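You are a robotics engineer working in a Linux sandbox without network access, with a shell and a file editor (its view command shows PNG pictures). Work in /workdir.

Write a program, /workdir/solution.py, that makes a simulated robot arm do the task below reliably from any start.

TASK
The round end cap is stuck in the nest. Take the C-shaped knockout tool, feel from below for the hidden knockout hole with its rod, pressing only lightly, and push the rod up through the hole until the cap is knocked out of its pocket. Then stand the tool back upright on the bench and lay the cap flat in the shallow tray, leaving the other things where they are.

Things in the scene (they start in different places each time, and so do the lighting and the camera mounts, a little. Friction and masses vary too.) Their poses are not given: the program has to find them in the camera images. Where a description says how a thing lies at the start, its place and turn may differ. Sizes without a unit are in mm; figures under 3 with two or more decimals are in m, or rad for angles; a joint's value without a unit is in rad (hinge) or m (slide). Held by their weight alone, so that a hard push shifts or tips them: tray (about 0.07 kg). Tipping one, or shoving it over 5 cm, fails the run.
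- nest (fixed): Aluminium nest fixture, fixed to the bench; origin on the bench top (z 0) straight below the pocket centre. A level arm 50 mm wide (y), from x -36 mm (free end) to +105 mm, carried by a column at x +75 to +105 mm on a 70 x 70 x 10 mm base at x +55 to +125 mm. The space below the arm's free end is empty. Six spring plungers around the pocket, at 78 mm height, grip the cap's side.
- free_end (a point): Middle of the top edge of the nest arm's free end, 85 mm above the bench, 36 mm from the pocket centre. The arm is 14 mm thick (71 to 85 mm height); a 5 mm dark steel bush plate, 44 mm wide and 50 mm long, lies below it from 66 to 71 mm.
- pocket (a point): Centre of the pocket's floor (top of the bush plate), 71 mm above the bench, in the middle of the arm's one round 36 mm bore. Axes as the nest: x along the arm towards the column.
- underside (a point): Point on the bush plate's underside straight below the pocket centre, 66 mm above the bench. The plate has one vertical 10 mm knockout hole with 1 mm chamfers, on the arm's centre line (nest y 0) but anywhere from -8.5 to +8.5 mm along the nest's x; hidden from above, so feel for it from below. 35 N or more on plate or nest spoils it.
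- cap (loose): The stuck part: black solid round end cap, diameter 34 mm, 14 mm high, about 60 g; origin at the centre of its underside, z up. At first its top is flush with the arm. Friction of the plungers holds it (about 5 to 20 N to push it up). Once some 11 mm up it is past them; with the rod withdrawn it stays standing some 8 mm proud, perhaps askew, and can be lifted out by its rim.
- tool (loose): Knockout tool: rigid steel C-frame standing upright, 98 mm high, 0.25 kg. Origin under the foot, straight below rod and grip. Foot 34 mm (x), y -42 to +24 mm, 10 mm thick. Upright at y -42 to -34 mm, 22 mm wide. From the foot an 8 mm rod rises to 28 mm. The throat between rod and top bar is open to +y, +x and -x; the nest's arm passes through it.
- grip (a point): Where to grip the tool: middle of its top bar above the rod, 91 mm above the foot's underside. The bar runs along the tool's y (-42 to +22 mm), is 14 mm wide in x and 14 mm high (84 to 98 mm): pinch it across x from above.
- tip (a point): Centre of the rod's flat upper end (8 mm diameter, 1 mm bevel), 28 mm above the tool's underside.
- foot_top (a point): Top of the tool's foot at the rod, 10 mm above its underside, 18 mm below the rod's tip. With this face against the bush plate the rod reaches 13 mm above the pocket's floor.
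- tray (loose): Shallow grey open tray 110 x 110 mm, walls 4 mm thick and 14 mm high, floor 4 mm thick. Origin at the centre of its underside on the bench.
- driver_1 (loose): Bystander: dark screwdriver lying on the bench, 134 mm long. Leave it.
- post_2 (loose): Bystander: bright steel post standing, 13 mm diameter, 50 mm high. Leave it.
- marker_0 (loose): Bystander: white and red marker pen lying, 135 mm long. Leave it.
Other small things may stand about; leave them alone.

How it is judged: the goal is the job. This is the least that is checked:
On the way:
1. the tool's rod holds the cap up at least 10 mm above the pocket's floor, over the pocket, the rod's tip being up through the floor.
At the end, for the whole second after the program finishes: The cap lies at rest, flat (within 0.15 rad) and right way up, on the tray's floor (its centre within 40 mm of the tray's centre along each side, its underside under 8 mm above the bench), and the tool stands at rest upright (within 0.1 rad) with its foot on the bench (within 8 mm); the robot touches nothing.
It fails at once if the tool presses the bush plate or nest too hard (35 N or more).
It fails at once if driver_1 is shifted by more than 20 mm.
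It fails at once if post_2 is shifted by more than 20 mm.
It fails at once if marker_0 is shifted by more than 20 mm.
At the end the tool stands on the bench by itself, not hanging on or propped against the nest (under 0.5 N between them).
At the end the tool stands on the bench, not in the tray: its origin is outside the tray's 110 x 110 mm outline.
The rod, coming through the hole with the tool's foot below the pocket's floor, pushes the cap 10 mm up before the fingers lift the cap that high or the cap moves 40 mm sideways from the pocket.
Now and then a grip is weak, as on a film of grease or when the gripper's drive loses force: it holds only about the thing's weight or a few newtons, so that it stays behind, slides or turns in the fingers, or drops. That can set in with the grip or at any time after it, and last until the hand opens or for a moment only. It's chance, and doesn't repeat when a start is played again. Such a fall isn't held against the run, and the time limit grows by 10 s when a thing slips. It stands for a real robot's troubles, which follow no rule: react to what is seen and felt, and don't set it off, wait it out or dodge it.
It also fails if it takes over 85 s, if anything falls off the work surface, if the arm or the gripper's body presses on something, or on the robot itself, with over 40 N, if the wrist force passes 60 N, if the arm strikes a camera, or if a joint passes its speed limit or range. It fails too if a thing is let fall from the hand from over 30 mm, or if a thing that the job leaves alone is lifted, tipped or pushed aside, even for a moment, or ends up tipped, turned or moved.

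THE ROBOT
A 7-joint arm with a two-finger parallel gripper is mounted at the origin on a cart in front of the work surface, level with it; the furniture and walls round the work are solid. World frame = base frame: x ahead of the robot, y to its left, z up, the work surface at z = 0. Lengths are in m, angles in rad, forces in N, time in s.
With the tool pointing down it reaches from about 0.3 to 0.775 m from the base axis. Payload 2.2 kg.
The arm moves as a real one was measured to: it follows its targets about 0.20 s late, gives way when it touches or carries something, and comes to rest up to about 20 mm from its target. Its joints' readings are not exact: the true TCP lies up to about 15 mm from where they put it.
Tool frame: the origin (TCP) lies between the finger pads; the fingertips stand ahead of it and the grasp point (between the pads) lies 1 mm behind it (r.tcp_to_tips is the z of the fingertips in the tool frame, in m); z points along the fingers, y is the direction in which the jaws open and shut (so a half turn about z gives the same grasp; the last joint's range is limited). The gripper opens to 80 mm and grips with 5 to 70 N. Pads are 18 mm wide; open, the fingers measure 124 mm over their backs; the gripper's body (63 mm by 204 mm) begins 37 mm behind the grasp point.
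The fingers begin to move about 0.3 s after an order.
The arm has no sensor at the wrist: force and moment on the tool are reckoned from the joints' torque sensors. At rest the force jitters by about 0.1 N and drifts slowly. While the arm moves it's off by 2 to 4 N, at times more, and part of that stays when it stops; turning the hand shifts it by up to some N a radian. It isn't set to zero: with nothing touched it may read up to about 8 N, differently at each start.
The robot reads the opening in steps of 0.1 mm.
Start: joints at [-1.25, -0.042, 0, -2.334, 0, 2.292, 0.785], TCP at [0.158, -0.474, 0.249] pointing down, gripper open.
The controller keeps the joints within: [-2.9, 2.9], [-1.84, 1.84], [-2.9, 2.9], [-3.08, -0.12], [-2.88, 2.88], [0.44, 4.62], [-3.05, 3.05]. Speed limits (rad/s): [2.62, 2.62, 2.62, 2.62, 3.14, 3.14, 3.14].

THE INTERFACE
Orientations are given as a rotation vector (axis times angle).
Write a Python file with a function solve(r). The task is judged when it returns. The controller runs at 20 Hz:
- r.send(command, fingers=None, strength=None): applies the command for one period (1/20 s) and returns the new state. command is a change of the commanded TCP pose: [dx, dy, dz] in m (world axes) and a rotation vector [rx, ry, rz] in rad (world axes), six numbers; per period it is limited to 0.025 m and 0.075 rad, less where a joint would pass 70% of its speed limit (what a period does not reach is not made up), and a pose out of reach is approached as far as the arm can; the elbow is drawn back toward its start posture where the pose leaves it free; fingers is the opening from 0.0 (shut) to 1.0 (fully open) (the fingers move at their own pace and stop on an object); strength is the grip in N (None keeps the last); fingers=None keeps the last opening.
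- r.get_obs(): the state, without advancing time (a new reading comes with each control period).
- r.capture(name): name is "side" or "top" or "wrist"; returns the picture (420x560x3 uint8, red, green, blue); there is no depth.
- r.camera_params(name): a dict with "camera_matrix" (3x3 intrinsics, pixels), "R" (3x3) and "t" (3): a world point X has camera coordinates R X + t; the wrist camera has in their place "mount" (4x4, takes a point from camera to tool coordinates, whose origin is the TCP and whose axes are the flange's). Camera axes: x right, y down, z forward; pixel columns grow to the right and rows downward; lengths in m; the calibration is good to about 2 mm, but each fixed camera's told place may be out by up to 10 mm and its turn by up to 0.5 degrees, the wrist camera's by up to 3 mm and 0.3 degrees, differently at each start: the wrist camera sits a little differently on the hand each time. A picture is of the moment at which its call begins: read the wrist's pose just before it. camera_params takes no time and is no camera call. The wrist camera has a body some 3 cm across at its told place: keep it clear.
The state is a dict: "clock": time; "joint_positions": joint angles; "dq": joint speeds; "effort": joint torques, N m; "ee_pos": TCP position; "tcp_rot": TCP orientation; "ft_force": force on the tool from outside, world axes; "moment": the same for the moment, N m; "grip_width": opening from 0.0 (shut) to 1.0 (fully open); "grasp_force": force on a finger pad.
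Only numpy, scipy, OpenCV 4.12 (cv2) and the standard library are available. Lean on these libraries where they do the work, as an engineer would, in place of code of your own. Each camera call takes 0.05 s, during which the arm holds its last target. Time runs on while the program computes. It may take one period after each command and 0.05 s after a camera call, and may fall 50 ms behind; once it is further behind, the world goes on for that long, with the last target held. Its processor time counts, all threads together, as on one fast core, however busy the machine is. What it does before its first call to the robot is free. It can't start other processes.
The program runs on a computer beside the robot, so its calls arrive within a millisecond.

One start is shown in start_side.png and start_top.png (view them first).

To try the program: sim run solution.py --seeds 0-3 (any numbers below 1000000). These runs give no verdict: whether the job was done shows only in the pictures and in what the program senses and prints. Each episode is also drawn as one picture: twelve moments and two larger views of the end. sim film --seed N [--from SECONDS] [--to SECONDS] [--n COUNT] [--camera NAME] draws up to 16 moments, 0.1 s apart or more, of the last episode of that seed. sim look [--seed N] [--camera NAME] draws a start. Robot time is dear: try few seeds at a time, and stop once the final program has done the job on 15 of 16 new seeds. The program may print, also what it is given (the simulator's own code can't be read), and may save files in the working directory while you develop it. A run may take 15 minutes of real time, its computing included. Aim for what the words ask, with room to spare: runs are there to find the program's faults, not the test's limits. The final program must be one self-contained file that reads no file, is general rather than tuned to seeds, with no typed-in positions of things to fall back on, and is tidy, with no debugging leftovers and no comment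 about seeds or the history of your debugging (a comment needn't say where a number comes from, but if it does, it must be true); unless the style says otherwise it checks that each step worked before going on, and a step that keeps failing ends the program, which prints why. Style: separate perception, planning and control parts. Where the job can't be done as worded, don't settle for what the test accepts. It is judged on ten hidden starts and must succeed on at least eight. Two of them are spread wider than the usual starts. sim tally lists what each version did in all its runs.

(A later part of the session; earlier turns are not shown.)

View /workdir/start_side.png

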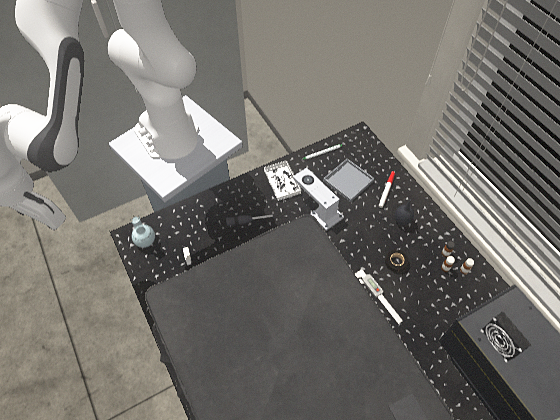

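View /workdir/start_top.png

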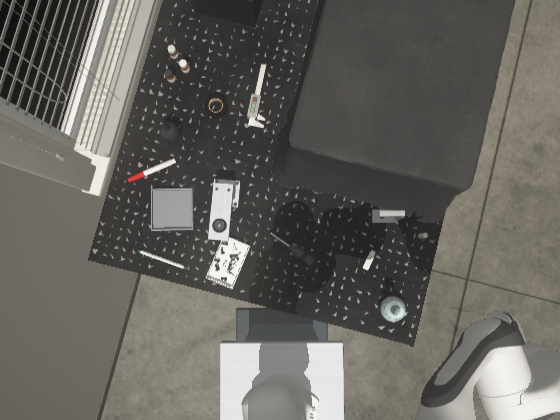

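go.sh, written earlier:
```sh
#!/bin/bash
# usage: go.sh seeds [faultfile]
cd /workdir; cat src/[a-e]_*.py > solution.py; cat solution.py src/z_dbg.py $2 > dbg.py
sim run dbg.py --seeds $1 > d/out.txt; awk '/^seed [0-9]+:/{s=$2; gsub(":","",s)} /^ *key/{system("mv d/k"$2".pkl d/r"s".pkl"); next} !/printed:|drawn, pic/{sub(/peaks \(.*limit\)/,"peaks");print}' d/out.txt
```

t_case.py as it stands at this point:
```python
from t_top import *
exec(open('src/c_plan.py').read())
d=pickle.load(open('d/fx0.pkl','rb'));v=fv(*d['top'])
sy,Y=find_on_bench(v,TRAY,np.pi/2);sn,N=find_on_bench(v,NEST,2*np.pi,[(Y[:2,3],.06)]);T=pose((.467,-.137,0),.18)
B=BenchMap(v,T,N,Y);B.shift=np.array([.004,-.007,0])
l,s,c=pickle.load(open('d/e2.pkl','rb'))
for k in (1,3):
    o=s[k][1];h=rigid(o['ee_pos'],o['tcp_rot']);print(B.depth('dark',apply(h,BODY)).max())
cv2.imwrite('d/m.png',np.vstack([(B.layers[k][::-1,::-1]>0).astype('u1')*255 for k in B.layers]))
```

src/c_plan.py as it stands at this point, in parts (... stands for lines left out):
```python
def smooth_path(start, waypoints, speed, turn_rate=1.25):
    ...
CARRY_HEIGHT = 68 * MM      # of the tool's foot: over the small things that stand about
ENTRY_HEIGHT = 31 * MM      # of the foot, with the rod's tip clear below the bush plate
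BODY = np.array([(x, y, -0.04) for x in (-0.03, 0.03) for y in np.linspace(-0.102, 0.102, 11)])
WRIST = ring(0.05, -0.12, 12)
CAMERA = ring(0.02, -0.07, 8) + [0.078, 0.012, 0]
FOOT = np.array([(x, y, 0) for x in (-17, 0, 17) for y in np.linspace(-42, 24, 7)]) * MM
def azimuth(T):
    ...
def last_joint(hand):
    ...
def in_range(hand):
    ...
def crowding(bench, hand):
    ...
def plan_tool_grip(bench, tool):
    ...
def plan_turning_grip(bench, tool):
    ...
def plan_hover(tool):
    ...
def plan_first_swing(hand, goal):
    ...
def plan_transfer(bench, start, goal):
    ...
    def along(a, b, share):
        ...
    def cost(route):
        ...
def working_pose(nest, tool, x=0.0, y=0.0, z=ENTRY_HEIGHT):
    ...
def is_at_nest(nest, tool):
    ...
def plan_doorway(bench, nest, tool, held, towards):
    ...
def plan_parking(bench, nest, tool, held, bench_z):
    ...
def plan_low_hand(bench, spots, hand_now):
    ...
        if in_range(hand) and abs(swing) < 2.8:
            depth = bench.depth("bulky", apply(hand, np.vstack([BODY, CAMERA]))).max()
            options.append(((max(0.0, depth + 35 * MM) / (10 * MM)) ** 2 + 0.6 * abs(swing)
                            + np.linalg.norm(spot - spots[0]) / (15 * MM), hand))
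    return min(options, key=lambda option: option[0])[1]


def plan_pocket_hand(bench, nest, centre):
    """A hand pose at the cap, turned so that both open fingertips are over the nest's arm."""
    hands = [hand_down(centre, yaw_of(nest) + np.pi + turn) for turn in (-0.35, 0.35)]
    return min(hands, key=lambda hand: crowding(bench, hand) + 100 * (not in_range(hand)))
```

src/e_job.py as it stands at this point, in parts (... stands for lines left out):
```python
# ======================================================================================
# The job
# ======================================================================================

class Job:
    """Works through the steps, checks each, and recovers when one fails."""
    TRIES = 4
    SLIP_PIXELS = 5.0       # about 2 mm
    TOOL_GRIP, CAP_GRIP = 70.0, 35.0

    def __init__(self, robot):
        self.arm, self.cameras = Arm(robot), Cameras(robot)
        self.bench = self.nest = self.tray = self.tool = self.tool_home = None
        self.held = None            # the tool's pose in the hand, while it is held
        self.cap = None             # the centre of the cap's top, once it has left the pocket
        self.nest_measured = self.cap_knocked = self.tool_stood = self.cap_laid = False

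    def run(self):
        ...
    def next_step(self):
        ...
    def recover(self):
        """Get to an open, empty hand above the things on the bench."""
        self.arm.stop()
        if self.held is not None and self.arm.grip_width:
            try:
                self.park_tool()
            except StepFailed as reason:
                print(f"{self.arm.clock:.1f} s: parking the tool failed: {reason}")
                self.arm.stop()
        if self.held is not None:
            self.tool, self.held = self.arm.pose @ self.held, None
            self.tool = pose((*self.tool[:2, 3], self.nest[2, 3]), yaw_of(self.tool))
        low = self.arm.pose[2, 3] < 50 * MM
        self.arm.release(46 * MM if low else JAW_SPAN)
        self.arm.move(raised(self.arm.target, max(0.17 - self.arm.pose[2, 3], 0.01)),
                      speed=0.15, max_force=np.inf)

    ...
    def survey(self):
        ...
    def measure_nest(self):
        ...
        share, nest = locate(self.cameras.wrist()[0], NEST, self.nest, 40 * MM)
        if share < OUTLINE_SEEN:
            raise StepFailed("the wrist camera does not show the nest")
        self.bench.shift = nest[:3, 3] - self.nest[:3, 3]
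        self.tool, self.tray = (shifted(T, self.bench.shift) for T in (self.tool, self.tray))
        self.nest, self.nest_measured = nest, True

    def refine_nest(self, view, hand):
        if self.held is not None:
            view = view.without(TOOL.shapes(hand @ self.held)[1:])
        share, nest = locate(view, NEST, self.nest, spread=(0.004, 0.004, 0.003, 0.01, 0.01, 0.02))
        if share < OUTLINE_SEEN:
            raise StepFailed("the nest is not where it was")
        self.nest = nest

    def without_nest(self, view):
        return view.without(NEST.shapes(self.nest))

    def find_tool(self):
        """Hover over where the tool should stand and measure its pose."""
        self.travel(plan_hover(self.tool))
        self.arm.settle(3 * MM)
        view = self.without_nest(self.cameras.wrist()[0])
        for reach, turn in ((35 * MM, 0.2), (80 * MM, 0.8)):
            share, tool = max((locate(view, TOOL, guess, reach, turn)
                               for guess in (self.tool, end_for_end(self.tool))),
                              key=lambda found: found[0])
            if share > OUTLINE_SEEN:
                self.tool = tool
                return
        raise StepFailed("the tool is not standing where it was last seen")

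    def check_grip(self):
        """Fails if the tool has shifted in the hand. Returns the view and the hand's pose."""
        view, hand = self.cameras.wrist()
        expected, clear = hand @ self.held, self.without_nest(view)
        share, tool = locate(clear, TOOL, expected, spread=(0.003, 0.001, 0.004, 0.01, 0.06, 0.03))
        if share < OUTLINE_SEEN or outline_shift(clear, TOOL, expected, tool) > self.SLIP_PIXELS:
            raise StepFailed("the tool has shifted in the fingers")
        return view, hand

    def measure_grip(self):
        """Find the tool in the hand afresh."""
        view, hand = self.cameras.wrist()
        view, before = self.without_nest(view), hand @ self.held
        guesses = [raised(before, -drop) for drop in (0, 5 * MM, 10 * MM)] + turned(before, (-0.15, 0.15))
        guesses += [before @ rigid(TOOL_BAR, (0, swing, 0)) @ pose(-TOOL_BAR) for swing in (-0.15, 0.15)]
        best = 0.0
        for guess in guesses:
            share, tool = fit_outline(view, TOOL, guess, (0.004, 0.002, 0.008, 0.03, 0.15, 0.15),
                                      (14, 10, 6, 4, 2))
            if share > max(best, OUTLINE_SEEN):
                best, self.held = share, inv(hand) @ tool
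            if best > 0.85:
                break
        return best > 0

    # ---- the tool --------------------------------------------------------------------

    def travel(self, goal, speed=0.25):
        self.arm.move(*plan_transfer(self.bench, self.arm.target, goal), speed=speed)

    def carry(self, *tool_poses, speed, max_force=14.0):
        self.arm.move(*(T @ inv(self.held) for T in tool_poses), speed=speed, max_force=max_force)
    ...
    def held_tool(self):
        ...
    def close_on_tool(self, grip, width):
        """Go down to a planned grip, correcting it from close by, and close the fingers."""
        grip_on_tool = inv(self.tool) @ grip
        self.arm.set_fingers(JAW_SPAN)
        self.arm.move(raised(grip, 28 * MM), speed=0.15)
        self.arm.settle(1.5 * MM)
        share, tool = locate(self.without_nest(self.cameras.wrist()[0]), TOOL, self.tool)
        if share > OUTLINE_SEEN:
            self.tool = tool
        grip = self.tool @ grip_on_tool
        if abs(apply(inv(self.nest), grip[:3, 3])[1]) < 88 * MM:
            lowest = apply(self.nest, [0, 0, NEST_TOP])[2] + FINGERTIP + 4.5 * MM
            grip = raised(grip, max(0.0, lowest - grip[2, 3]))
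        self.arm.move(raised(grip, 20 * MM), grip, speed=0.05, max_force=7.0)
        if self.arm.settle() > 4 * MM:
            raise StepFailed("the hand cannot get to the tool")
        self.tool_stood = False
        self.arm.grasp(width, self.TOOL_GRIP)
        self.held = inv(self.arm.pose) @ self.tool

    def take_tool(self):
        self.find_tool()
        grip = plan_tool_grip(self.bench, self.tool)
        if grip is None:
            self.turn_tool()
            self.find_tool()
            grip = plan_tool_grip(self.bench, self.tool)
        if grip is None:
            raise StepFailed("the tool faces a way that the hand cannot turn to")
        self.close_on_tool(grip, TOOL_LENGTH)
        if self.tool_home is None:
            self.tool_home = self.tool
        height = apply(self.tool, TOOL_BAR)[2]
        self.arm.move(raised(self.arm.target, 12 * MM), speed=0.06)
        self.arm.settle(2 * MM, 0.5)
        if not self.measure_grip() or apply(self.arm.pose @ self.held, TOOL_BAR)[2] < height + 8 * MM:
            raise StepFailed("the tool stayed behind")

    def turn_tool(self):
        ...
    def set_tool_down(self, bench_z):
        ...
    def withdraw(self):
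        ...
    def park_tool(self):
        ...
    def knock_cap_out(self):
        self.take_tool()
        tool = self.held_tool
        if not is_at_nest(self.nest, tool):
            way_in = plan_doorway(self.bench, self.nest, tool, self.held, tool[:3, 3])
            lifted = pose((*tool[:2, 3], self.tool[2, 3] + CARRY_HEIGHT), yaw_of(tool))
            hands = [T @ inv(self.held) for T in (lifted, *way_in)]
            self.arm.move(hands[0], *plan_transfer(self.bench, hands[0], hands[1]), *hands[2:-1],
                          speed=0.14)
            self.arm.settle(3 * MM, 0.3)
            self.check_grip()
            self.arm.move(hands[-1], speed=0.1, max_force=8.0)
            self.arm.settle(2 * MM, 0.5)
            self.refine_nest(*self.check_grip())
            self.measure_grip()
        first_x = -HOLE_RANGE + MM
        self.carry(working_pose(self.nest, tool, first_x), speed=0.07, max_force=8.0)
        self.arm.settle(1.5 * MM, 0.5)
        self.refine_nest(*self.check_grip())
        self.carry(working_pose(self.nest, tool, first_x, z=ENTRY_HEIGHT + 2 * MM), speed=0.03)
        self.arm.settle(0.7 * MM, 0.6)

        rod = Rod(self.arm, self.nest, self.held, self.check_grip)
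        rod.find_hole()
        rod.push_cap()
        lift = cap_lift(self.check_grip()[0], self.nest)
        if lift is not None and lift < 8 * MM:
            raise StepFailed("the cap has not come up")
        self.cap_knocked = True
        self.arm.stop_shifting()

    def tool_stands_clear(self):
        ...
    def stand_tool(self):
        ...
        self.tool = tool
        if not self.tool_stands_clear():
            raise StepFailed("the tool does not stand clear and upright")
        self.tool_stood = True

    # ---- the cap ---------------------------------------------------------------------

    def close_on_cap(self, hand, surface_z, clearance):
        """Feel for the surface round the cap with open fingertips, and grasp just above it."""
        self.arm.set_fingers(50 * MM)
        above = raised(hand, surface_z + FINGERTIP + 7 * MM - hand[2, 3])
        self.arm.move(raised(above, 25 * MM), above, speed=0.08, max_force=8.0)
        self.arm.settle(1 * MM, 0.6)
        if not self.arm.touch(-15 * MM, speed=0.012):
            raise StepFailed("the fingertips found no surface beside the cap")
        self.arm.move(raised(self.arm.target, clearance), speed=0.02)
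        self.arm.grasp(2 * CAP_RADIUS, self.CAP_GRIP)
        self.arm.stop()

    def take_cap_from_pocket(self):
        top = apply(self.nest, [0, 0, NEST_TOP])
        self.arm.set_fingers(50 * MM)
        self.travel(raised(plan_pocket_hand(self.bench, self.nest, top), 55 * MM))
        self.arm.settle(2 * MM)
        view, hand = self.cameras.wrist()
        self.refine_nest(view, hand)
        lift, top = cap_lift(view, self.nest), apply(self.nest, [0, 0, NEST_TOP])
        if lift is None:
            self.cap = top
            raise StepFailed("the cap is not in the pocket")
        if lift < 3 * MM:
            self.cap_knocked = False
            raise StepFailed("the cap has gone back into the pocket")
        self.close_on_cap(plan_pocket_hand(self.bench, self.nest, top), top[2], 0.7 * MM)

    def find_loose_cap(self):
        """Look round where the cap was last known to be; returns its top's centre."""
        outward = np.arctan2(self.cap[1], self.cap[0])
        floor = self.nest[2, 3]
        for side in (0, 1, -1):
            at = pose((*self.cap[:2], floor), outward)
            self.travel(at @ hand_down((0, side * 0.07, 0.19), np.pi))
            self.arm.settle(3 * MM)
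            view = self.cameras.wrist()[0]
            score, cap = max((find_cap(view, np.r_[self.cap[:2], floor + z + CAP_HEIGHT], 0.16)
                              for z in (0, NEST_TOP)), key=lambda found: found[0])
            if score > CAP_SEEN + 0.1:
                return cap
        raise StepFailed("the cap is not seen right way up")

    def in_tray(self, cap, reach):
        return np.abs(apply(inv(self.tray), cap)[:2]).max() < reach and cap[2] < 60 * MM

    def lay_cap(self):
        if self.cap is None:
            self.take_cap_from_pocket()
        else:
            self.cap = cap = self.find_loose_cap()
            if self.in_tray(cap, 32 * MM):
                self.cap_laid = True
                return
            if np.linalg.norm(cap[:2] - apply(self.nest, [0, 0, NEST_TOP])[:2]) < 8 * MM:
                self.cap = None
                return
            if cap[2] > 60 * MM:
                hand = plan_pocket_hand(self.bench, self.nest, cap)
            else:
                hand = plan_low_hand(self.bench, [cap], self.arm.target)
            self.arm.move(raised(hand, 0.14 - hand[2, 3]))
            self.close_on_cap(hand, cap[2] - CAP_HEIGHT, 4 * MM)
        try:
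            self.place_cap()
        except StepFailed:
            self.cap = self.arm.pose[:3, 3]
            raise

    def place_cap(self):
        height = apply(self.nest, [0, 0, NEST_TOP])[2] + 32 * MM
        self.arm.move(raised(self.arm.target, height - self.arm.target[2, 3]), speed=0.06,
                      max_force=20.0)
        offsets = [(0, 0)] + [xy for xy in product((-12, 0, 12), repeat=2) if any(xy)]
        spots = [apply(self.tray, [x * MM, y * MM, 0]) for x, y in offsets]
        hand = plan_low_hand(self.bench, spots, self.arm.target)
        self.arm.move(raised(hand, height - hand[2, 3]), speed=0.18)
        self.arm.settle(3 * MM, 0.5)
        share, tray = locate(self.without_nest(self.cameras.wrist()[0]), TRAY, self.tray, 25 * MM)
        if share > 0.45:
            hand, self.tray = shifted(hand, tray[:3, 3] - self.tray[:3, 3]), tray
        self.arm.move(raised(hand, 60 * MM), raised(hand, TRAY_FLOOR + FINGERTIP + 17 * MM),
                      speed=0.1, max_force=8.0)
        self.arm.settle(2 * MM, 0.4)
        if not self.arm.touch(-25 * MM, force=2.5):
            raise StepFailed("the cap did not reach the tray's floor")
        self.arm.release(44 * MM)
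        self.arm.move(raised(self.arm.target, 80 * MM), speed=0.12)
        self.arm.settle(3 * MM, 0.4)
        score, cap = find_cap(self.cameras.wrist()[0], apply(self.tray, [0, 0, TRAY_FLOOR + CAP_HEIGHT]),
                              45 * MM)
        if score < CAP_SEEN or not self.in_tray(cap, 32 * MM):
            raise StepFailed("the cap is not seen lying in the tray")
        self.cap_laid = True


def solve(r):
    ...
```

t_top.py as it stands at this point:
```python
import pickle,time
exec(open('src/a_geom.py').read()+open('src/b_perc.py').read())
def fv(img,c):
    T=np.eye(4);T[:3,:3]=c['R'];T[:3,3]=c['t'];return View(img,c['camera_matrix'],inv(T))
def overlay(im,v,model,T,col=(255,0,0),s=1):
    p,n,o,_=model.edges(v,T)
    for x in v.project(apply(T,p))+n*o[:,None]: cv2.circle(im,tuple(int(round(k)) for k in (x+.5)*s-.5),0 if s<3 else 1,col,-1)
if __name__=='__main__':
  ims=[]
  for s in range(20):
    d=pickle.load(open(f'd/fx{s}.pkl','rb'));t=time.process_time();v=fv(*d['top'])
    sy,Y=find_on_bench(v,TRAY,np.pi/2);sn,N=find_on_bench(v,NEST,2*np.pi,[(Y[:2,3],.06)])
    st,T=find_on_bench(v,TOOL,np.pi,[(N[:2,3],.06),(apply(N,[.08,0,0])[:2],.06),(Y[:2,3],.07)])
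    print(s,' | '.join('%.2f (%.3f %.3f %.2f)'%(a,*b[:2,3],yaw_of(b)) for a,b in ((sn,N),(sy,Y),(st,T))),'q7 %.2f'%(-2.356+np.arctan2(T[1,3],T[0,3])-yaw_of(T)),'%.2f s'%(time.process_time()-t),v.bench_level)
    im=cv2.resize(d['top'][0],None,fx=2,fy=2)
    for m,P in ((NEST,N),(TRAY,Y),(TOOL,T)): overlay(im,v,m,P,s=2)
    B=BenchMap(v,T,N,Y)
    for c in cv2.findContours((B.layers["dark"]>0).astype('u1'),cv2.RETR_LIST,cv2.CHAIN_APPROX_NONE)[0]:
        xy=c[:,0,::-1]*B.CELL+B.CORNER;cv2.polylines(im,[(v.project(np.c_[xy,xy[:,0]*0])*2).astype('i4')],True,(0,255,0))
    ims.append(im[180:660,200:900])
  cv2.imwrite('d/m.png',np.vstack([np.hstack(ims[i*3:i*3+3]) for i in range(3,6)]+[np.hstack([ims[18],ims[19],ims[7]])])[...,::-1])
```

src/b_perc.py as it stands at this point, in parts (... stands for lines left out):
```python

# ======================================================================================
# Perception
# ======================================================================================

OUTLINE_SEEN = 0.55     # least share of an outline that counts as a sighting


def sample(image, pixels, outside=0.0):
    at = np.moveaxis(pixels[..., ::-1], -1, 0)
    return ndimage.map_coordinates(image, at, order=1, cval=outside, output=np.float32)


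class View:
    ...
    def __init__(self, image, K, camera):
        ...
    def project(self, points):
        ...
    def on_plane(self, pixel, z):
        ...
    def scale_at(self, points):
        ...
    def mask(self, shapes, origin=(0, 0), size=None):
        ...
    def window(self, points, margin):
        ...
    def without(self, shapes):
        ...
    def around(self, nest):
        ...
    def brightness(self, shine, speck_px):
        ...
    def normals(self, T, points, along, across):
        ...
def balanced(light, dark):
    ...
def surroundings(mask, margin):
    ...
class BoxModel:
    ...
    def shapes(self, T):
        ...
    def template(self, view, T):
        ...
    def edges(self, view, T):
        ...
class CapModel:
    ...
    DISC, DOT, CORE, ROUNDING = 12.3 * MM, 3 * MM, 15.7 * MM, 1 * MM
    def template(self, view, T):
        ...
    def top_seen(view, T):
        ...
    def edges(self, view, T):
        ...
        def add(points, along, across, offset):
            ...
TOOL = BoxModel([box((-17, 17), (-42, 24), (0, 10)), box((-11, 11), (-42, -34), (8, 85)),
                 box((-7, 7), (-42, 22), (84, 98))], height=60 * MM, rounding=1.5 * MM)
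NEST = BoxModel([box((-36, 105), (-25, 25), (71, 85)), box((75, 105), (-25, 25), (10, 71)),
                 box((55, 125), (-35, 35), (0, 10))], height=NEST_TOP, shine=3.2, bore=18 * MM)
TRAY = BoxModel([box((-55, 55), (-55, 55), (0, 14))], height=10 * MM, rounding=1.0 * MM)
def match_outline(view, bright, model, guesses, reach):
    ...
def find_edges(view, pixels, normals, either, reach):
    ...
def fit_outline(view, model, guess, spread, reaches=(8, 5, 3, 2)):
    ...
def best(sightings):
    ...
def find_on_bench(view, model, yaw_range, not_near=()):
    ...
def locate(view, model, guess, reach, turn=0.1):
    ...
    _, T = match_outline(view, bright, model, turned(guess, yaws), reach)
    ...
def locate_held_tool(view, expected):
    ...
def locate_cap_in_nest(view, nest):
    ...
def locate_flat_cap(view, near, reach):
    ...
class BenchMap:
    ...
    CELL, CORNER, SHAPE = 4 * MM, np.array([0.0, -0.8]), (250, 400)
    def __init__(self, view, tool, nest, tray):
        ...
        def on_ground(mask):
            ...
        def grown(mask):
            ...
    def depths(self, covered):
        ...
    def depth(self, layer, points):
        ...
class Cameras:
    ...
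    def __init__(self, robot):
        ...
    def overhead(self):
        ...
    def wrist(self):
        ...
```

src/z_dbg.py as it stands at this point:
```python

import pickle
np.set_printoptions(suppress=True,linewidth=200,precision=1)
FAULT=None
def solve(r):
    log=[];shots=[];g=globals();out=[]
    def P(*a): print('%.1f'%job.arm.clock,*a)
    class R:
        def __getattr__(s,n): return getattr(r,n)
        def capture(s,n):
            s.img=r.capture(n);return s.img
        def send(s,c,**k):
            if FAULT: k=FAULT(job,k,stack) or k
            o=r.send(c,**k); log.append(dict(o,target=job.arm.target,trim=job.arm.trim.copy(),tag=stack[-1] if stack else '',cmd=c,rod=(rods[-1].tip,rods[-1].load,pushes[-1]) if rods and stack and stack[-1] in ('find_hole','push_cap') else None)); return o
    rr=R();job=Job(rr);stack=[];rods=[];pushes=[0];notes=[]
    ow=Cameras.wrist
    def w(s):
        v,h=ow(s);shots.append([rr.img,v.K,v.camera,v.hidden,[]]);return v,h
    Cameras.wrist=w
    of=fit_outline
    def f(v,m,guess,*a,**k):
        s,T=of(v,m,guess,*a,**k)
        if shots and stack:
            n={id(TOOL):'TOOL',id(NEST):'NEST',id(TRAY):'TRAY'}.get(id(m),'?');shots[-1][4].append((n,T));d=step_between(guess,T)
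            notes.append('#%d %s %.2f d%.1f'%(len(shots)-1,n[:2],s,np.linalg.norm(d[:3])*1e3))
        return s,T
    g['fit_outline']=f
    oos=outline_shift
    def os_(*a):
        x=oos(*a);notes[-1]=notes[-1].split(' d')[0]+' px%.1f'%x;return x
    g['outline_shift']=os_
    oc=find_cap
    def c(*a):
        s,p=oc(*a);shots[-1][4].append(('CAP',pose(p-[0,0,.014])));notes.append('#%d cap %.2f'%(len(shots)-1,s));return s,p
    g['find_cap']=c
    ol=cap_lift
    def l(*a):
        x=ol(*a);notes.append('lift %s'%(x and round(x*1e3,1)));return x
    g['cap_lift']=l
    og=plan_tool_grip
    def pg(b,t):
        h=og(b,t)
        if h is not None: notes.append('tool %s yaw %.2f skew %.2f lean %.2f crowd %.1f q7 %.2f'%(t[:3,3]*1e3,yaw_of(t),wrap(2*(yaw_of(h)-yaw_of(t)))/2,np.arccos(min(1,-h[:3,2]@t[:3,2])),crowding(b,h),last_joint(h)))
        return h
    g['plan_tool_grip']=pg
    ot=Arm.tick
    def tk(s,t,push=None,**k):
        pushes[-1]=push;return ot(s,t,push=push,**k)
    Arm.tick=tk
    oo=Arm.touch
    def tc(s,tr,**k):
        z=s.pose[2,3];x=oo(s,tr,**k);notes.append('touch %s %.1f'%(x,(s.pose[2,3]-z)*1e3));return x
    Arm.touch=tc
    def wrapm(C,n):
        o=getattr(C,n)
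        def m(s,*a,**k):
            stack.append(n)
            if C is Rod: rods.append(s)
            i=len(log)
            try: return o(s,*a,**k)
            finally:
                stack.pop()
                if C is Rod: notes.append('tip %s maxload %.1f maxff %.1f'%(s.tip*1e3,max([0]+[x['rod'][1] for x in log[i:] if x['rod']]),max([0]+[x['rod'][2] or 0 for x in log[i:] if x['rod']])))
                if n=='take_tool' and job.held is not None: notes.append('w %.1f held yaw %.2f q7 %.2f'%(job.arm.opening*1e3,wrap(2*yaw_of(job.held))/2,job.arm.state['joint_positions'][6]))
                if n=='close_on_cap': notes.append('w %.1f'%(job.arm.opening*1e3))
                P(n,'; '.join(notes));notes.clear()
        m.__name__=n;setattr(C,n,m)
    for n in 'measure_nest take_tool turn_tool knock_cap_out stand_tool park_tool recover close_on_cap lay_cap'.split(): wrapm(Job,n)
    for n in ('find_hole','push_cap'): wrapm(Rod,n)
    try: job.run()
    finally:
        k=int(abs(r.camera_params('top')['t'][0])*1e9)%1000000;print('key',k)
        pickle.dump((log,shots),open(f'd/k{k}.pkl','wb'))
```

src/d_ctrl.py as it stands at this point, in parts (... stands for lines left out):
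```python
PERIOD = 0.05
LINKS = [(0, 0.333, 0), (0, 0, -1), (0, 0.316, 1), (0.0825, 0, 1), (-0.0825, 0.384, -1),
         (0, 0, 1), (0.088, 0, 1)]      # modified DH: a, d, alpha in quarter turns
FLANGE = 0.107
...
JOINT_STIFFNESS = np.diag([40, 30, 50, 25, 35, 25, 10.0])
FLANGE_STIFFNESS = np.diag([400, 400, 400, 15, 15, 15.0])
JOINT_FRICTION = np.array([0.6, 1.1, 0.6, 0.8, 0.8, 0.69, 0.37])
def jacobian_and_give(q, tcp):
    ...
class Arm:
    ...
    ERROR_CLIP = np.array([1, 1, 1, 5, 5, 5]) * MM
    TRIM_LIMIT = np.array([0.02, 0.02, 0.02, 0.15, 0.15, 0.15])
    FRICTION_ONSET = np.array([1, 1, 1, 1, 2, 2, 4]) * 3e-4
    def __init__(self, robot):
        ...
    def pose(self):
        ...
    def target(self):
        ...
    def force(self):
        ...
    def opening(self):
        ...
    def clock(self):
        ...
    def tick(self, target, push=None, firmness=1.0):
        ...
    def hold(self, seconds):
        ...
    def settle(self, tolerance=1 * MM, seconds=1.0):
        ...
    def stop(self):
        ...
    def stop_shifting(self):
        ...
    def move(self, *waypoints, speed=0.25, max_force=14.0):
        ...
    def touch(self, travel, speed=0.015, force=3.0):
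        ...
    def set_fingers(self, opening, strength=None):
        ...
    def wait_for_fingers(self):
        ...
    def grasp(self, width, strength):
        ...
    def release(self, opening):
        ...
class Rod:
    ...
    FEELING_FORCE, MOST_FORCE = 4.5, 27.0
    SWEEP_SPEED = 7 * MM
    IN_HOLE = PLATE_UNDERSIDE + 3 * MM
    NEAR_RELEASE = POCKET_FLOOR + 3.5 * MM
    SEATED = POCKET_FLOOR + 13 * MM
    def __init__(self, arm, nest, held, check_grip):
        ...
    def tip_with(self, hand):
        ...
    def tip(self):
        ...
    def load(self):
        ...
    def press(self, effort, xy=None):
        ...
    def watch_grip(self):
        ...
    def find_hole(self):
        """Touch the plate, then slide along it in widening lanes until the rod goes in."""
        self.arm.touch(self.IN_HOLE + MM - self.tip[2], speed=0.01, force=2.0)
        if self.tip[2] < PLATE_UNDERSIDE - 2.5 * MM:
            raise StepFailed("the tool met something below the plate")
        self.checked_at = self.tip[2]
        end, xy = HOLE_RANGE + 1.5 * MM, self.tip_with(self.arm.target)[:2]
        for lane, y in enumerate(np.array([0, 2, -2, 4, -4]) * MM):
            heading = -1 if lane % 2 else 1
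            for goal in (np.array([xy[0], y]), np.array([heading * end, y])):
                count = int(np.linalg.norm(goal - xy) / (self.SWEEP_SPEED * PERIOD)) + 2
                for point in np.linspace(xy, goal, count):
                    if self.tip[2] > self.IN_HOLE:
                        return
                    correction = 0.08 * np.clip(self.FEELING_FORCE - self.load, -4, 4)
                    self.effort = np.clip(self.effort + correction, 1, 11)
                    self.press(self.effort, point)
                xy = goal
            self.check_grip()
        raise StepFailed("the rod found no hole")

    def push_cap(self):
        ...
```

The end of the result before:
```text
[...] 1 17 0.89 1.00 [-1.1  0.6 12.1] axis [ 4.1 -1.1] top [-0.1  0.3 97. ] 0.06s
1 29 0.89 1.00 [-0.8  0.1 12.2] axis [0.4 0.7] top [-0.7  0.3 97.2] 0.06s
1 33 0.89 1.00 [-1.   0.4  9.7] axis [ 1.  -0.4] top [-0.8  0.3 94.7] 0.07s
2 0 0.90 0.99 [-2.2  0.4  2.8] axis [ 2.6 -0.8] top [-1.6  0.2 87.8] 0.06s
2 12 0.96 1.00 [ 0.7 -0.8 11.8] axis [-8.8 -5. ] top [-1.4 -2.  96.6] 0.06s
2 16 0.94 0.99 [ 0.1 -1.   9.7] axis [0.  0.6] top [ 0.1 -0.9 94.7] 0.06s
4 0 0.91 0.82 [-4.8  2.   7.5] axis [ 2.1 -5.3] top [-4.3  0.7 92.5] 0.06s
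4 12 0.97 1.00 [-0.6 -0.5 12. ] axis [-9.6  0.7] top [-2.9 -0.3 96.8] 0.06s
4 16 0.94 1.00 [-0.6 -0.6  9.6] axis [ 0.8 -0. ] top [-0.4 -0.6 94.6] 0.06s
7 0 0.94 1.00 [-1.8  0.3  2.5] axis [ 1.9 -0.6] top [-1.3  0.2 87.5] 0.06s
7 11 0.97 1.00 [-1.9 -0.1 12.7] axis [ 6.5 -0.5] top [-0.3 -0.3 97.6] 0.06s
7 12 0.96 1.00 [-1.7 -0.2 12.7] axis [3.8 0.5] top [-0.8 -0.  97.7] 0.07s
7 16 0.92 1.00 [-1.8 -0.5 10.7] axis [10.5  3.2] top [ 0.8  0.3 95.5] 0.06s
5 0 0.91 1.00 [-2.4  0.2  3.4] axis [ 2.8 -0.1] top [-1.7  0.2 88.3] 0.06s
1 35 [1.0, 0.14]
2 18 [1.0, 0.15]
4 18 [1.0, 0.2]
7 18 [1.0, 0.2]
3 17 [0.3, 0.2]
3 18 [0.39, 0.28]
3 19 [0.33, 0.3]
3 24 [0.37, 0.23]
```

```bash
cd /workdir; python3 - <<'E'
s=open('src/c_plan.py').read()
s=s[:s.index("def plan_pocket_hand")]+'''def plan_pocket_hand(nest, cap):
    """A hand pose at the part of the cap that stands above the nest. The jaws close across the
    nest's arm or, if the cap is askew, along the line it is tilted about."""
    local = inv(nest) @ cap
    axis = local[:3, 2]
    rim_level = np.clip((NEST_TOP + MM - local[2, 3]) / axis[2], 0, CAP_HEIGHT)
    turn = 0.0
    if tilt_of(local) > 0.3:
        turn = np.clip(wrap(2 * np.arctan2(axis[1], axis[0])) / 2, -0.4, 0.4)
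    return hand_down(apply(cap, [0, 0, (rim_level + CAP_HEIGHT) / 2]), yaw_of(nest) + np.pi + turn)


def plan_levelling(hand, cap_axis):
    """Lean the hand so that a cap held askew (axis in the hand's frame) falls flat when let go."""
    axis = hand[:3, :3] @ cap_axis
    about = np.cross(axis, [0, 0, 1])
    lean = np.clip(np.arccos(min(axis[2], 1)) - 0.35, 0, 0.35)
    return moved(hand, np.r_[0, 0, 0, about * lean / (np.linalg.norm(about) + 1e-9)])

'''
open('src/c_plan.py','w').write(s)

s=open('src/e_job.py').read()
s=s.replace('''        self.cap = None             # the centre of the cap's top, once it has left the pocket
''','''        self.cap_near = None        # where the cap was last known to be, once it has been lifted
        self.jaw_offset = 0.0       # where the wrist camera sees the middle of the jaws
''')
a=s.index("    def refine_nest");b=s.index("    def find_tool")
s=s[:a]+'''    def refine_nest(self, view, hand, spread=3 * MM):
        """Update the nest's pose, which drifts a little with the arm's posture."""
        if self.held is not None:
            view = view.without(TOOL.shapes(hand @ self.held))
        share, nest = fit_outline(view, NEST, self.nest, (spread, spread, spread, 0.01, 0.01, 0.02))
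        if share > OUTLINE_SEEN:
            self.nest = nest
        return share > OUTLINE_SEEN

'''+s[b:]
s=s.replace("self.without_nest(self.cameras.wrist()[0])","self.cameras.wrist()[0].around(self.nest)")
a=s.index("    def check_grip");b=s.index("    # ---- the tool")
s=s[:a]+'''    def check_grip(self):
        """Fails if the tool has shifted in the hand. Returns the view and the hand's pose."""
        view, hand = self.cameras.wrist()
        share, _, shift = locate_held_tool(view.around(self.nest), hand @ self.held)
        if share < self.STILL_HELD or shift > self.SLIP_PIXELS:
            raise StepFailed("the tool has shifted in the fingers")
        return view, hand

    def measure_grip(self):
        """Update the tool's pose in the hand; False if it is not seen there."""
        view, hand = self.cameras.wrist()
        view = view.around(self.nest)
        share, tool, _ = locate_held_tool(view, hand @ self.held)
        if share < 0.7:
            share, tool = best([(share, tool)] + [locate_held_tool(view, T)[:2] for T in
                                                  turned(hand @ self.held, (-0.2, -0.1, 0.1, 0.2))])
        if share > self.STILL_HELD:
            self.held = inv(hand) @ tool
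        return share > self.STILL_HELD

'''+s[b:]
s=s.replace("    SLIP_PIXELS","    STILL_HELD = 0.4        # least share of the held tool's outline\n    SLIP_PIXELS")
s=s.replace("share, tool = locate(self.cameras.wrist()[0].around(self.nest), TOOL, self.tool)","share, tool = locate(self.cameras.wrist()[0].around(self.nest), TOOL, self.tool, 6 * MM, 0.0)")
s=s.replace('''            raise StepFailed("the tool stayed behind")
''','''            raise StepFailed("the tool stayed behind")
        self.jaw_offset = np.clip(apply(self.held, TOOL_BAR)[1], -3 * MM, 3 * MM)
''')
s=s.replace('''            self.refine_nest(*self.check_grip())
            self.measure_grip()
''','''            if not self.refine_nest(*self.check_grip()):
                raise StepFailed("the nest is not seen beside the tool")
            self.measure_grip()
''').replace("        self.refine_nest(*self.check_grip())\n        self.carry","        self.refine_nest(*self.check_grip(), spread=1.5 * MM)\n        self.carry")
s=s.replace('''        lift = cap_lift(self.check_grip()[0], self.nest)
        if lift is not None and lift < 8 * MM:
            raise''','''        view, hand = self.check_grip()
        share, cap = locate_cap_in_nest(view.without(TOOL.shapes(hand @ self.held)[1:]), self.nest)
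        if share > CAP_SEEN and apply(inv(self.nest), cap[:3, 3])[2] < POCKET_FLOOR + 9 * MM:
            raise''')
a=s.index("    def close_on_cap")
s=s[:a]+'''    def close_on_cap(self, hand, surface_z, clearance):
        """Feel for the surface round the cap with open fingertips, and grasp just above it."""
        hand = hand @ pose((0, -self.jaw_offset, 0))
        above = raised(hand, surface_z + FINGERTIP + 7 * MM - hand[2, 3])
        self.arm.move(raised(above, 30 * MM), speed=0.12)
        self.arm.settle(1.5 * MM, 0.5)
        self.arm.move(above, speed=0.05, max_force=7.0)
        self.arm.settle(1 * MM, 0.4)
        if not self.arm.touch(-16 * MM, speed=0.012):
            raise StepFailed("the fingertips found no surface beside the cap")
        self.arm.move(raised(self.arm.target, clearance), speed=0.02)
        self.arm.grasp(2 * CAP_RADIUS, self.CAP_GRIP)
        self.arm.stop_shifting()

    def find_cap_in_nest(self):
        self.travel(self.nest @ hand_down((0, 0, NEST_TOP + 55 * MM), np.pi))
        self.arm.settle(2 * MM)
        view, hand = self.cameras.wrist()
        self.refine_nest(view, hand)
        share, cap = locate_cap_in_nest(view, self.nest)
        return cap if share > CAP_SEEN else None

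    def find_loose_cap(self, near):
        """Look on the bench, the tray and the nest round where the cap was last known to be."""
        spot = pose((*near[:2], self.nest[2, 3]), np.arctan2(near[1], near[0]))
        for side in (0, 1, -1):
            self.travel(spot @ hand_down((0, side * 0.07, 0.19), np.pi))
            self.arm.settle(3 * MM)
            view = self.cameras.wrist()[0]
            share, cap = best(locate_flat_cap(view, apply(spot, [0, 0, z]), 0.16) for z in (0, NEST_TOP))
            if share > CAP_SEEN:
                return cap
        raise StepFailed("the cap is not seen right way up")

    def lies_in_tray(self, cap):
        offset = apply(inv(self.tray), cap[:3, 3])
        return np.abs(offset[:2]).max() < 33 * MM and offset[2] < 30 * MM

    def lay_cap(self):
        self.arm.set_fingers(self.CAP_OPENING)
        near = self.nest[:3, 3] if self.cap_near is None else self.cap_near
        cap = self.find_cap_in_nest() if np.linalg.norm((near - self.nest[:3, 3])[:2]) < 0.06 else None
        if cap is not None and apply(inv(self.nest) @ cap, [0, 0, CAP_HEIGHT])[2] < NEST_TOP + 4.5 * MM:
            self.cap_knocked = False
            raise StepFailed("the cap has gone back into the pocket")
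        if cap is None:
            cap = self.find_loose_cap(near)
            if self.lies_in_tray(cap):
                self.cap_laid = True
                return
        if cap[2, 3] > self.nest[2, 3] + NEST_TOP / 2:
            self.close_on_cap(plan_pocket_hand(self.nest, cap), self.nest[2, 3] + NEST_TOP, 0.7 * MM)
        else:
            hand = plan_low_hand(self.bench, [cap[:3, 3]], self.arm.target)
            self.arm.move(raised(hand, 0.14))
            self.close_on_cap(hand, cap[2, 3] + TRAY_FLOOR / 2, 3 * MM)
        try:
            self.place_cap(self.arm.pose[:3, :3].T @ cap[:3, 2])
        finally:
            self.cap_near = self.arm.pose[:3, 3]

    def place_cap(self, cap_axis):
        height = self.nest[2, 3] + NEST_TOP + 38 * MM
        self.arm.move(raised(self.arm.target, height - self.arm.target[2, 3]), speed=0.06,
                      max_force=20.0)
        offsets = [(0, 0)] + [xy for xy in product((-12, 0, 12), repeat=2) if any(xy)]
        spots = [apply(self.tray, [x * MM, y * MM, 0]) for x, y in offsets]
        hand = plan_low_hand(self.bench, spots, self.arm.target)
        self.arm.move(raised(hand, height - hand[2, 3]), speed=0.18)
        self.arm.settle(3 * MM, 0.5)
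        share, tray = locate(self.cameras.wrist()[0].around(self.nest), TRAY, self.tray, 25 * MM)
        if share > 0.45:
            hand, self.tray = shifted(hand, tray[:3, 3] - self.tray[:3, 3]), tray
        leaning = plan_levelling(hand, cap_axis)
        self.arm.move(raised(leaning, 70 * MM), raised(leaning, TRAY_FLOOR + FINGERTIP + 23 * MM),
                      speed=0.1, max_force=8.0)
        self.arm.settle(2 * MM, 0.4)
        if not self.arm.touch(-32 * MM, force=2.5):
            raise StepFailed("the cap did not reach the tray's floor")
        self.arm.release(self.CAP_OPENING)
        self.arm.move(raised(self.arm.target, 30 * MM), raised(hand, 0.11), speed=0.12)
        self.arm.settle(3 * MM, 0.4)
        share, cap = locate_flat_cap(self.cameras.wrist()[0], apply(self.tray, [0, 0, TRAY_FLOOR]), 45 * MM)
        if share < CAP_SEEN or not self.lies_in_tray(cap):
            raise StepFailed("the cap is not seen lying in the tray")
        self.cap_laid = True


def solve(r):
    Job(r).run()
'''
s=s.replace("    TOOL_GRIP, CAP","    CAP_OPENING = 44 * MM   # clear of the cap, yet with both fingertips over the nest's arm\n    TOOL_GRIP, CAP").replace("46 * MM if low","self.CAP_OPENING if low")
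open('src/e_job.py','w').write(s)
s=open('src/b_perc.py').read()
s=s.replace("as a sighting\n","as a sighting\nCAP_SEEN = 0.7          # the same for the cap\n",1);open('src/b_perc.py','w').write(s)

s=open('src/z_dbg.py').read()
a=s.index("    of=fit_outline");b=s.index("    og=plan_tool_grip")
s=s[:a]+'''    def hook(name,fn):
        o=g[name]
        def f(*a,**k):
            x=o(*a,**k);fn(x,*a);return x
        g[name]=f
    def note(n,T,t):
        if T is not None: shots[-1][4].append((n,T))
        notes.append('#%d %s'%(len(shots)-1,t))
    nm=lambda m:{id(TOOL):'TOOL',id(NEST):'NEST',id(TRAY):'TRAY'}.get(id(m),'?')
    hook('locate',lambda x,v,m,T,*a:note(nm(m),x[1],'%s %.2f d%.1f'%(nm(m)[:2],x[0],np.linalg.norm((x[1]-T)[:3,3])*1e3)))
    hook('locate_held_tool',lambda x,*a:note('TOOL',x[1],'H%.2f/%.1f'%(x[0],x[2])))
    hook('locate_flat_cap',lambda x,*a:note('CAP',x[1],'flat %.2f %s'%(x[0],x[1] is not None and apply(inv(job.tray),x[1][:3,3])*1e3)))
    hook('locate_cap_in_nest',lambda x,v,n:note('CAP',x[1],'cap %.2f %s tilt %s'%(x[0],apply(inv(n),x[1][:3,3])*1e3-[0,0,71],np.degrees(np.arcsin((inv(n)@x[1])[:2,2])))))
    orf=Job.refine_nest
    def rf(s,*a,**k):
        n=s.nest;x=orf(s,*a,**k);note('NEST',s.nest,'N%s%s'%('' if x else 'x',apply(inv(n),s.nest[:3,3])*1e3));return x
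    Job.refine_nest=rf
    key=int(abs(r.camera_params('top')['t'][0])*1e9)%1000000;print('key',key)
    def dump(): pickle.dump((log,shots),open(f'd/k{key}.pkl','wb'))
'''+s[b:]
s=s[:s.index("        k=int(abs")]+"        dump()\n"
s=s.replace("            o=r.send(c,**k);","            if len(log)==1550: dump()\n            o=r.send(c,**k);")
open('src/z_dbg.py','w').write(s)
E
./go.sh 3,5,6
```

```text
seed 3: ran (39.11 s, 0.36 s of it while the program computed)
  peaks: {'wrist_N': 10.57, 'joint_speed': 0.31}
    4.8 measure_nest #0 NE 0.91 d9.3
    9.8 take_tool #1 TO 0.95 d3.1; #1 TO 0.66 d3.3; tool [ 500.7 -166.     6. ] yaw -0.10 skew 0.00 lean 0.00 crowd 0.0 q7 -2.56; #2 TO 0.89 d1.6; #3 H0.96/1.2; w 63.1 held yaw -0.00 q7 -2.59
    15.5 find_hole #4 H0.99/0.2; #5 H0.96/0.1; #5 N[ 0.8  1.  -1.4]; #6 H0.97/0.1; #7 H0.97/0.1; #7 N[-0.1  0.9  1. ]; touch False 8.2; tip [-7.5  0.9 69.5] maxload 0.3 maxff 4.8
    17.9 push_cap #8 H1.00/0.1; #9 H1.00/0.4; #10 H1.00/1.0; tip [-5.6  0.4 84.6] maxload 6.5 maxff 9.1
    17.9 knock_cap_out #11 H0.99/0.2; #11 cap 1.00 [-1.3 -0.4 11.8] tilt [30.2 -3.9]
    25.5 stand_tool #12 H0.97/0.1; #13 H1.00/0.1; touch True -4.8; #14 TO 0.95 d1.6
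    30.3 close_on_cap #15 N[-0.  -0.8  0.2]; #15 cap 1.00 [-2.5 -0.  10.5] tilt [16.3 -0.2]; touch True -8.7; w 32.9
    37.8 lay_cap #16 TR 0.82 d4.5; touch True -15.1; #17 flat 1.00 [-13.9   9.2   4.1]
    Done after 37.8 s.
seed 5: ran (41.74 s, 0.39 s of it while the program computed)
  peaks: {'wrist_N': 9.3, 'joint_speed': 0.34}
    5.3 measure_nest #0 NE 0.90 d8.9
    11.0 take_tool #1 TO 0.93 d3.0; #1 TO 0.72 d2.0; tool [ 459.5 -110.8    2.5] yaw 0.05 skew 0.00 lean 0.00 crowd 0.0 q7 -2.63; #2 TO 0.88 d1.3; #3 H0.93/1.8; w 63.1 held yaw -0.00 q7 -2.66
    17.2 find_hole #4 H0.92/0.2; #5 H0.88/0.2; #5 N[ 0.5  1.1 -1.2]; #6 H0.84/0.2; #7 H0.88/0.2; #7 N[-0.4  0.7  0.8]; touch False 8.3; tip [-7.4  0.9 69.5] maxload 0.2 maxff 4.8
    20.0 push_cap #8 H0.78/0.5; #9 H0.75/0.5; #10 H0.74/0.8; #11 H0.77/0.8; tip [-5.3  0.4 84.1] maxload 6.7 maxff 11.5
    20.0 knock_cap_out #12 H0.74/0.5; #12 cap 0.93 [-2.9  0.8 13. ] tilt [ 42.  -10.7]
    28.0 stand_tool #13 H0.84/0.1; #14 H0.96/0.4; touch True -6.5; #15 TO 0.97 d1.5
    33.0 close_on_cap #16 N[-0.1 -0.8 -0.1]; #16 cap 0.98 [-4.4  1.6 11.2] tilt [ 35.2 -11.8]; touch True -5.9; w 32.9
    40.4 lay_cap #17 TR 0.82 d2.1; touch True -10.8; #18 flat 1.00 [ 3.8 -1.5  3.8]
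    Done after 40.4 s.
seed 6: ran (50.75 s, 0.35 s of it while the program computed)
  peaks: {'wrist_N': 9.72, 'joint_speed': 0.3}
    4.7 measure_nest #0 NE 0.90 d10.8
    12.1 take_tool #1 TO 0.81 d7.4; #1 TO 0.93 d9.0; tool [ 334.8 -325.7    6.4] yaw -0.47 skew 0.00 lean 0.00 crowd 0.0 q7 -2.64; #2 TO 0.78 d1.5; #3 H0.88/1.6; w 63.1 held yaw -0.00 q7 -2.67
    22.9 find_hole #4 H0.98/0.2; #5 H0.96/0.2; #5 N[-0.4  1.  -1.8]; #6 H0.95/0.2; #7 H0.97/0.1; #7 N[-0.   0.6  1.2]; touch True 5.3; tip [10.5  0.5 69.1] maxload 5.7 maxff 5.1
    25.1 push_cap #8 H0.97/0.6; #9 H0.98/0.8; #10 H0.97/0.5; #11 H0.97/1.7; tip [11.1 -0.2 83.9] maxload 7.6 maxff 10.4
    25.1 knock_cap_out #12 H0.97/1.2; #12 cap 0.98 [ 2.1 -1.  10.8] tilt [-18.9   2.1]
    34.5 stand_tool #13 H0.96/0.1; #14 H0.68/0.9; touch True -6.5; #15 TO 0.79 d0.7
    41.6 close_on_cap #16 N[ 0.1 -0.9 -0. ]; #16 cap 1.00 [ 2.7 -0.1  9.8] tilt [-16.6   0.1]; touch True -9.3; w 32.9
    49.4 lay_cap #17 TR 0.84 d4.3; touch True -16.0; #18 flat 1.00 [ 0.6 -2.9  4.4]
    Done after 49.4 s.
3 run
```

```bash
cd /workdir; python3 - <<'E'
s=open('src/d_ctrl.py').read()
s=s.replace("HOLE_RANGE + 1.5 * MM","HOLE_RANGE + 3 * MM")
s=s.rstrip()+'''

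    def hold_up(self):
        """Keep the foot seated, leaning towards the pocket's middle, where a tilted cap rides highest."""
        x, y, _ = self.tip
        for _ in range(10):
            self.press(self.effort, np.array([x - np.clip(x / 2, -2.5 * MM, 2.5 * MM), y]))

'''
open('src/d_ctrl.py','w').write(s)
s=open('src/e_job.py').read()
s=s.replace("        rod.push_cap()\n","        rod.push_cap()\n        rod.hold_up()\n")
open('src/e_job.py','w').write(s)
s=open('src/z_dbg.py').read()
s=s.replace("('find_hole','push_cap')","('find_hole','push_cap','hold_up')")
open('src/z_dbg.py','w').write(s)
E
./go.sh 12,14,16,17,18,19
```

```text
seed 12: ran (49.2 s, 0.35 s of it while the program computed)
  peaks: {'wrist_N': 9.0, 'joint_speed': 0.38}
    5.5 measure_nest #0 NE 0.94 d18.2
    12.7 take_tool #1 TO 0.77 d5.0; #1 TO 0.68 d4.2; tool [ 497.8 -256.6    6.9] yaw -0.06 skew -0.11 lean 0.24 crowd 1.7 q7 -2.79; #2 TO 0.78 d3.5; #3 H0.80/0.6; w 63.3 held yaw -0.12 q7 -2.84
    21.6 find_hole #4 H0.83/0.4; #5 H0.90/0.3; #5 N[-1.   4.1 -2.9]; #6 H0.89/0.3; #7 H0.89/0.3; #7 N[-0.7  0.   2.3]; touch True 5.9; tip [-1.   1.2 69.6] maxload 6.2 maxff 4.7
    24.2 push_cap #8 H0.93/1.0; #9 H0.95/1.2; #10 H0.94/1.3; #11 H0.91/1.9; tip [-0.1  0.2 84.5] maxload 7.9 maxff 10.3
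    24.8 hold_up tip [-0.1  0.2 84.4] maxload 7.7 maxff 4.2
    24.8 knock_cap_out #12 H0.94/1.1; #12 cap 1.00 [-1.3 -0.3 13.9] tilt [4.4 0.8]
    34.0 stand_tool #13 H0.89/0.2; #14 H0.96/0.3; touch True -5.1; #15 TO 0.76 d0.6
    41.0 close_on_cap #16 N[ 1.2 -3.1 -0.2]; #16 cap 1.00 [-1.1 -0.2  9.8] tilt [ 1.6 -0. ]; touch True -8.8; w 32.9
    47.9 lay_cap #17 TR 0.85 d2.9; touch True -19.3; #18 flat 1.00 [ 1.7 -1.3  4.2]
    Done after 47.9 s.
seed 14: ran (40.9 s, 0.35 s of it while the program computed)
  peaks: {'wrist_N': 10.61, 'joint_speed': 0.4}
    4.9 measure_nest #0 NE 0.91 d21.5
    10.2 take_tool #1 TO 0.93 d2.8; #1 TO 0.65 d4.1; tool [493.4 -52.7   4.5] yaw 0.59 skew -0.12 lean 0.00 crowd 0.7 q7 -2.91; #2 TO 0.92 d2.5; #3 H0.94/3.1; w 63.3 held yaw -0.12 q7 -2.91
    17.9 find_hole #4 H0.92/0.2; #5 H0.93/0.3; #5 N[-0.3  0.7 -1.8]; #6 H0.93/0.2; #7 H0.99/0.9; #7 N[0.2 0.5 1. ]; touch True 6.0; tip [ 5.9 -0.7 70.1] maxload 5.4 maxff 6.4
    19.9 push_cap #8 H0.98/2.0; #9 H0.98/2.4; #10 H0.99/1.8; #11 H0.98/2.3; tip [ 5.5 -1.2 84. ] maxload 7.6 maxff 10.7
    20.4 hold_up tip [ 4.3 -1.3 84.2] maxload 7.3 maxff 6.4
    20.4 knock_cap_out #12 H1.00/0.9; #12 cap 0.97 [ 0.6 -1.5 12.7] tilt [-10.7   2. ]
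    27.6 stand_tool #13 H0.93/0.5; #14 H0.93/0.5; touch True -6.0; #15 TO 0.88 d0.9
    32.1 close_on_cap #16 N[-0.  -0.4  0.3]; #16 cap 1.00 [ 0.3 -1.   9.7] tilt [-0.1  0.9]; touch True -8.1; w 32.8
    39.5 lay_cap #17 TR 0.76 d5.7; touch True -17.7; #18 flat 1.00 [-12.6  -2.8   4. ]
    Done after 39.5 s.
seed 16: ran (51.7 s, 0.35 s of it while the program computed)
  peaks: {'wrist_N': 8.73, 'joint_speed': 0.38}
    5.5 measure_nest #0 NE 0.93 d16.4
    12.6 take_tool #1 TO 0.96 d6.2; #1 TO 0.69 d5.3; tool [ 418.7 -321.5    6.2] yaw -0.50 skew 0.00 lean 0.00 crowd 0.0 q7 -2.50; #2 TO 0.95 d1.4; #3 H0.97/1.4; w 63.1 held yaw -0.00 q7 -2.53
    22.8 find_hole #4 H0.98/0.2; #5 H0.96/0.2; #5 N[-0.3  1.  -1.5]; #6 H0.96/0.2; #7 H0.98/0.1; #7 N[-0.2  0.5  1.1]; touch True 5.7; tip [ 3.9  0.8 69.1] maxload 6.5 maxff 4.8
    25.8 push_cap #8 H0.97/0.6; #9 H1.00/0.6; #10 H0.99/0.9; #11 H1.00/0.4; tip [ 4.4 -0.  84.3] maxload 7.0 maxff 9.5
    26.2 hold_up tip [ 3.9  0.1 84.3] maxload 6.6 maxff 3.4
    26.2 knock_cap_out #12 H1.00/0.4; #12 cap 0.93 [-0.2 -0.3 13.1] tilt [-9.6 -0.2]
    36.0 stand_tool #13 H0.93/0.1; #14 H0.93/0.2; touch True -5.8; #15 TO 0.96 d1.2
    43.1 close_on_cap #16 N[ 0.3 -0.8 -0.2]; #16 cap 1.00 [-0.3 -0.3 10.2] tilt [-0.   0.5]; touch True -8.3; w 32.9
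    50.4 lay_cap #17 TR 0.92 d1.1; touch True -18.7; #18 flat 1.00 [  2.3 -13.4   4. ]
    Done after 50.4 s.
seed 17: ran (42.44 s, 0.34 s of it while the program computed)
  peaks: {'wrist_N': 10.36, 'joint_speed': 0.35}
    4.7 measure_nest #0 NE 0.95 d22.2
    10.5 take_tool #1 TO 0.70 d3.2; #1 TO 0.90 d4.2; tool [ 399.6 -148.     5.5] yaw -0.30 skew 0.00 lean 0.00 crowd 0.0 q7 -2.42; #2 TO 0.94 d1.4; #3 H0.98/1.2; w 63.1 held yaw 0.00 q7 -2.43
    17.6 find_hole #4 H0.98/0.3; #5 H0.99/0.1; #5 N[-0.3  0.5 -1. ]; #6 H0.99/0.2; #7 H1.00/0.1; #7 N[-0.   0.7  0.4]; touch False 6.1; tip [-2.1  0.3 69.8] maxload 5.0 maxff 5.8
    19.4 push_cap #8 H0.98/1.0; #9 H0.99/0.6; #10 H0.99/0.8; #11 H0.98/1.7; tip [-2.7 -0.3 84.2] maxload 6.5 maxff 8.8
    19.9 hold_up tip [-2.4 -0.6 84.2] maxload 7.8 maxff 5.8
    19.9 knock_cap_out #12 H0.99/0.5; #12 cap 1.00 [-0.4 -0.9 12.7] tilt [4.2 0.2]
    28.0 stand_tool #13 H0.99/0.0; #14 H0.97/0.2; touch True -7.5; #15 TO 0.92 d0.8
    33.3 close_on_cap #16 N[ 0.2 -0.5 -0.1]; #16 cap 1.00 [-1.  -0.5  9.5] tilt [1.1 0.5]; touch True -8.6; w 32.9
    41.1 lay_cap #17 TR 0.77 d4.2; touch True -19.2; #18 flat 1.00 [ -8.4 -13.9   4.3]
    Done after 41.1 s.
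seed 18: ran (61.69 s, 0.34 s of it while the program computed)
  peaks: {'wrist_N': 9.83, 'joint_speed': 0.41}
    5.3 measure_nest #0 NE 0.92 d18.2
    17.8 turn_tool #1 TO 0.90 d9.8; #1 TO 0.55 d9.8; #2 TO 0.80 d1.1; touch True -5.6
    23.2 take_tool #3 TO 0.93 d3.5; #3 TO 0.63 d4.5; tool [ 361.5 -311.6    6.6] yaw -0.73 skew 0.00 lean 0.00 crowd 0.0 q7 -2.33; #4 TO 0.91 d1.6; #5 H0.91/0.5; w 63.0 held yaw 0.00 q7 -2.34
    33.9 find_hole #6 H0.99/1.0; #7 H0.96/1.1; #7 N[ 0.4  0.5 -1.4]; #8 H0.98/1.1; #9 H0.96/0.4; #9 N[-0.4  0.7  0.9]; touch True 5.4; tip [10.3  0.8 69. ] maxload 5.3 maxff 5.6
    36.1 push_cap #10 H1.00/0.7; #11 H0.98/1.0; #12 H0.99/1.5; #13 H0.98/2.7; tip [10.7  0.4 83.7] maxload 8.6 maxff 10.9
    36.6 hold_up tip [10.   0.7 83.6] maxload 6.3 maxff 5.6
    36.6 knock_cap_out #14 H0.97/0.5; #14 cap 0.99 [ 4.1  1.1 11.4] tilt [-30.   -4.7]
    46.4 stand_tool #15 H0.97/0.1; #16 H0.69/1.1; touch True -6.6; #17 TO 0.91 d1.0
    53.3 close_on_cap #18 N[ 0.1 -0.7 -0.1]; #18 cap 0.97 [ 3.2  1.1 10.8] tilt [-28.3  -3.7]; touch True -9.0; w 32.9
    60.3 lay_cap #19 TR 0.86 d1.8; touch True -16.5; #20 flat 1.00 [2.8 0.  4.5]
    Done after 60.3 s.
seed 19: ran (43.92 s, 0.37 s of it while the program computed)
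  peaks: {'wrist_N': 9.24, 'joint_speed': 0.35}
    5.5 measure_nest #0 NE 0.92 d21.5
    11.1 take_tool #1 TO 0.71 d5.7; #1 TO 0.95 d6.8; tool [ 506.3 -160.3    4.5] yaw 0.17 skew -0.12 lean 0.12 crowd 0.6 q7 -2.79; #2 TO 0.91 d2.8; #3 H0.93/3.5; w 63.3 held yaw -0.12 q7 -2.81
    18.7 find_hole #4 H0.92/0.3; #5 H0.94/0.3; #5 N[-1.   1.7 -0.4]; #6 H0.94/0.3; #7 H0.86/1.2; #7 N[-0.3  0.2  0.5]; touch True 5.9; tip [-0.8  0.8 69.3] maxload 7.4 maxff 4.7
    21.2 push_cap #8 H0.97/1.5; #9 H0.96/1.7; #10 H0.95/1.6; #11 H0.94/1.9; #12 H0.95/1.6; tip [-0.2  0.5 83.9] maxload 8.4 maxff 10.2
    21.7 hold_up tip [-0.4  0.4 84. ] maxload 3.6 maxff 4.2
    21.7 knock_cap_out #13 H0.95/1.5; #13 cap 0.95 [ 0.3 -0.3 12.4] tilt [0.7 0.1]
    29.9 stand_tool #14 H0.94/0.1; #15 H0.94/0.3; touch True -5.8; #16 TO 0.92 d0.9
    35.0 close_on_cap #17 N[ 1.2 -1.7 -0.2]; #17 cap 1.00 [-0.2 -0.6  9. ] tilt [0.3 0.8]; touch True -7.3; w 32.8
    42.6 lay_cap #18 TR 0.73 d7.0; touch True -17.8; #19 flat 1.00 [ 3.4 -2.8  4.4]
    Done after 42.6 s.
6 run
```

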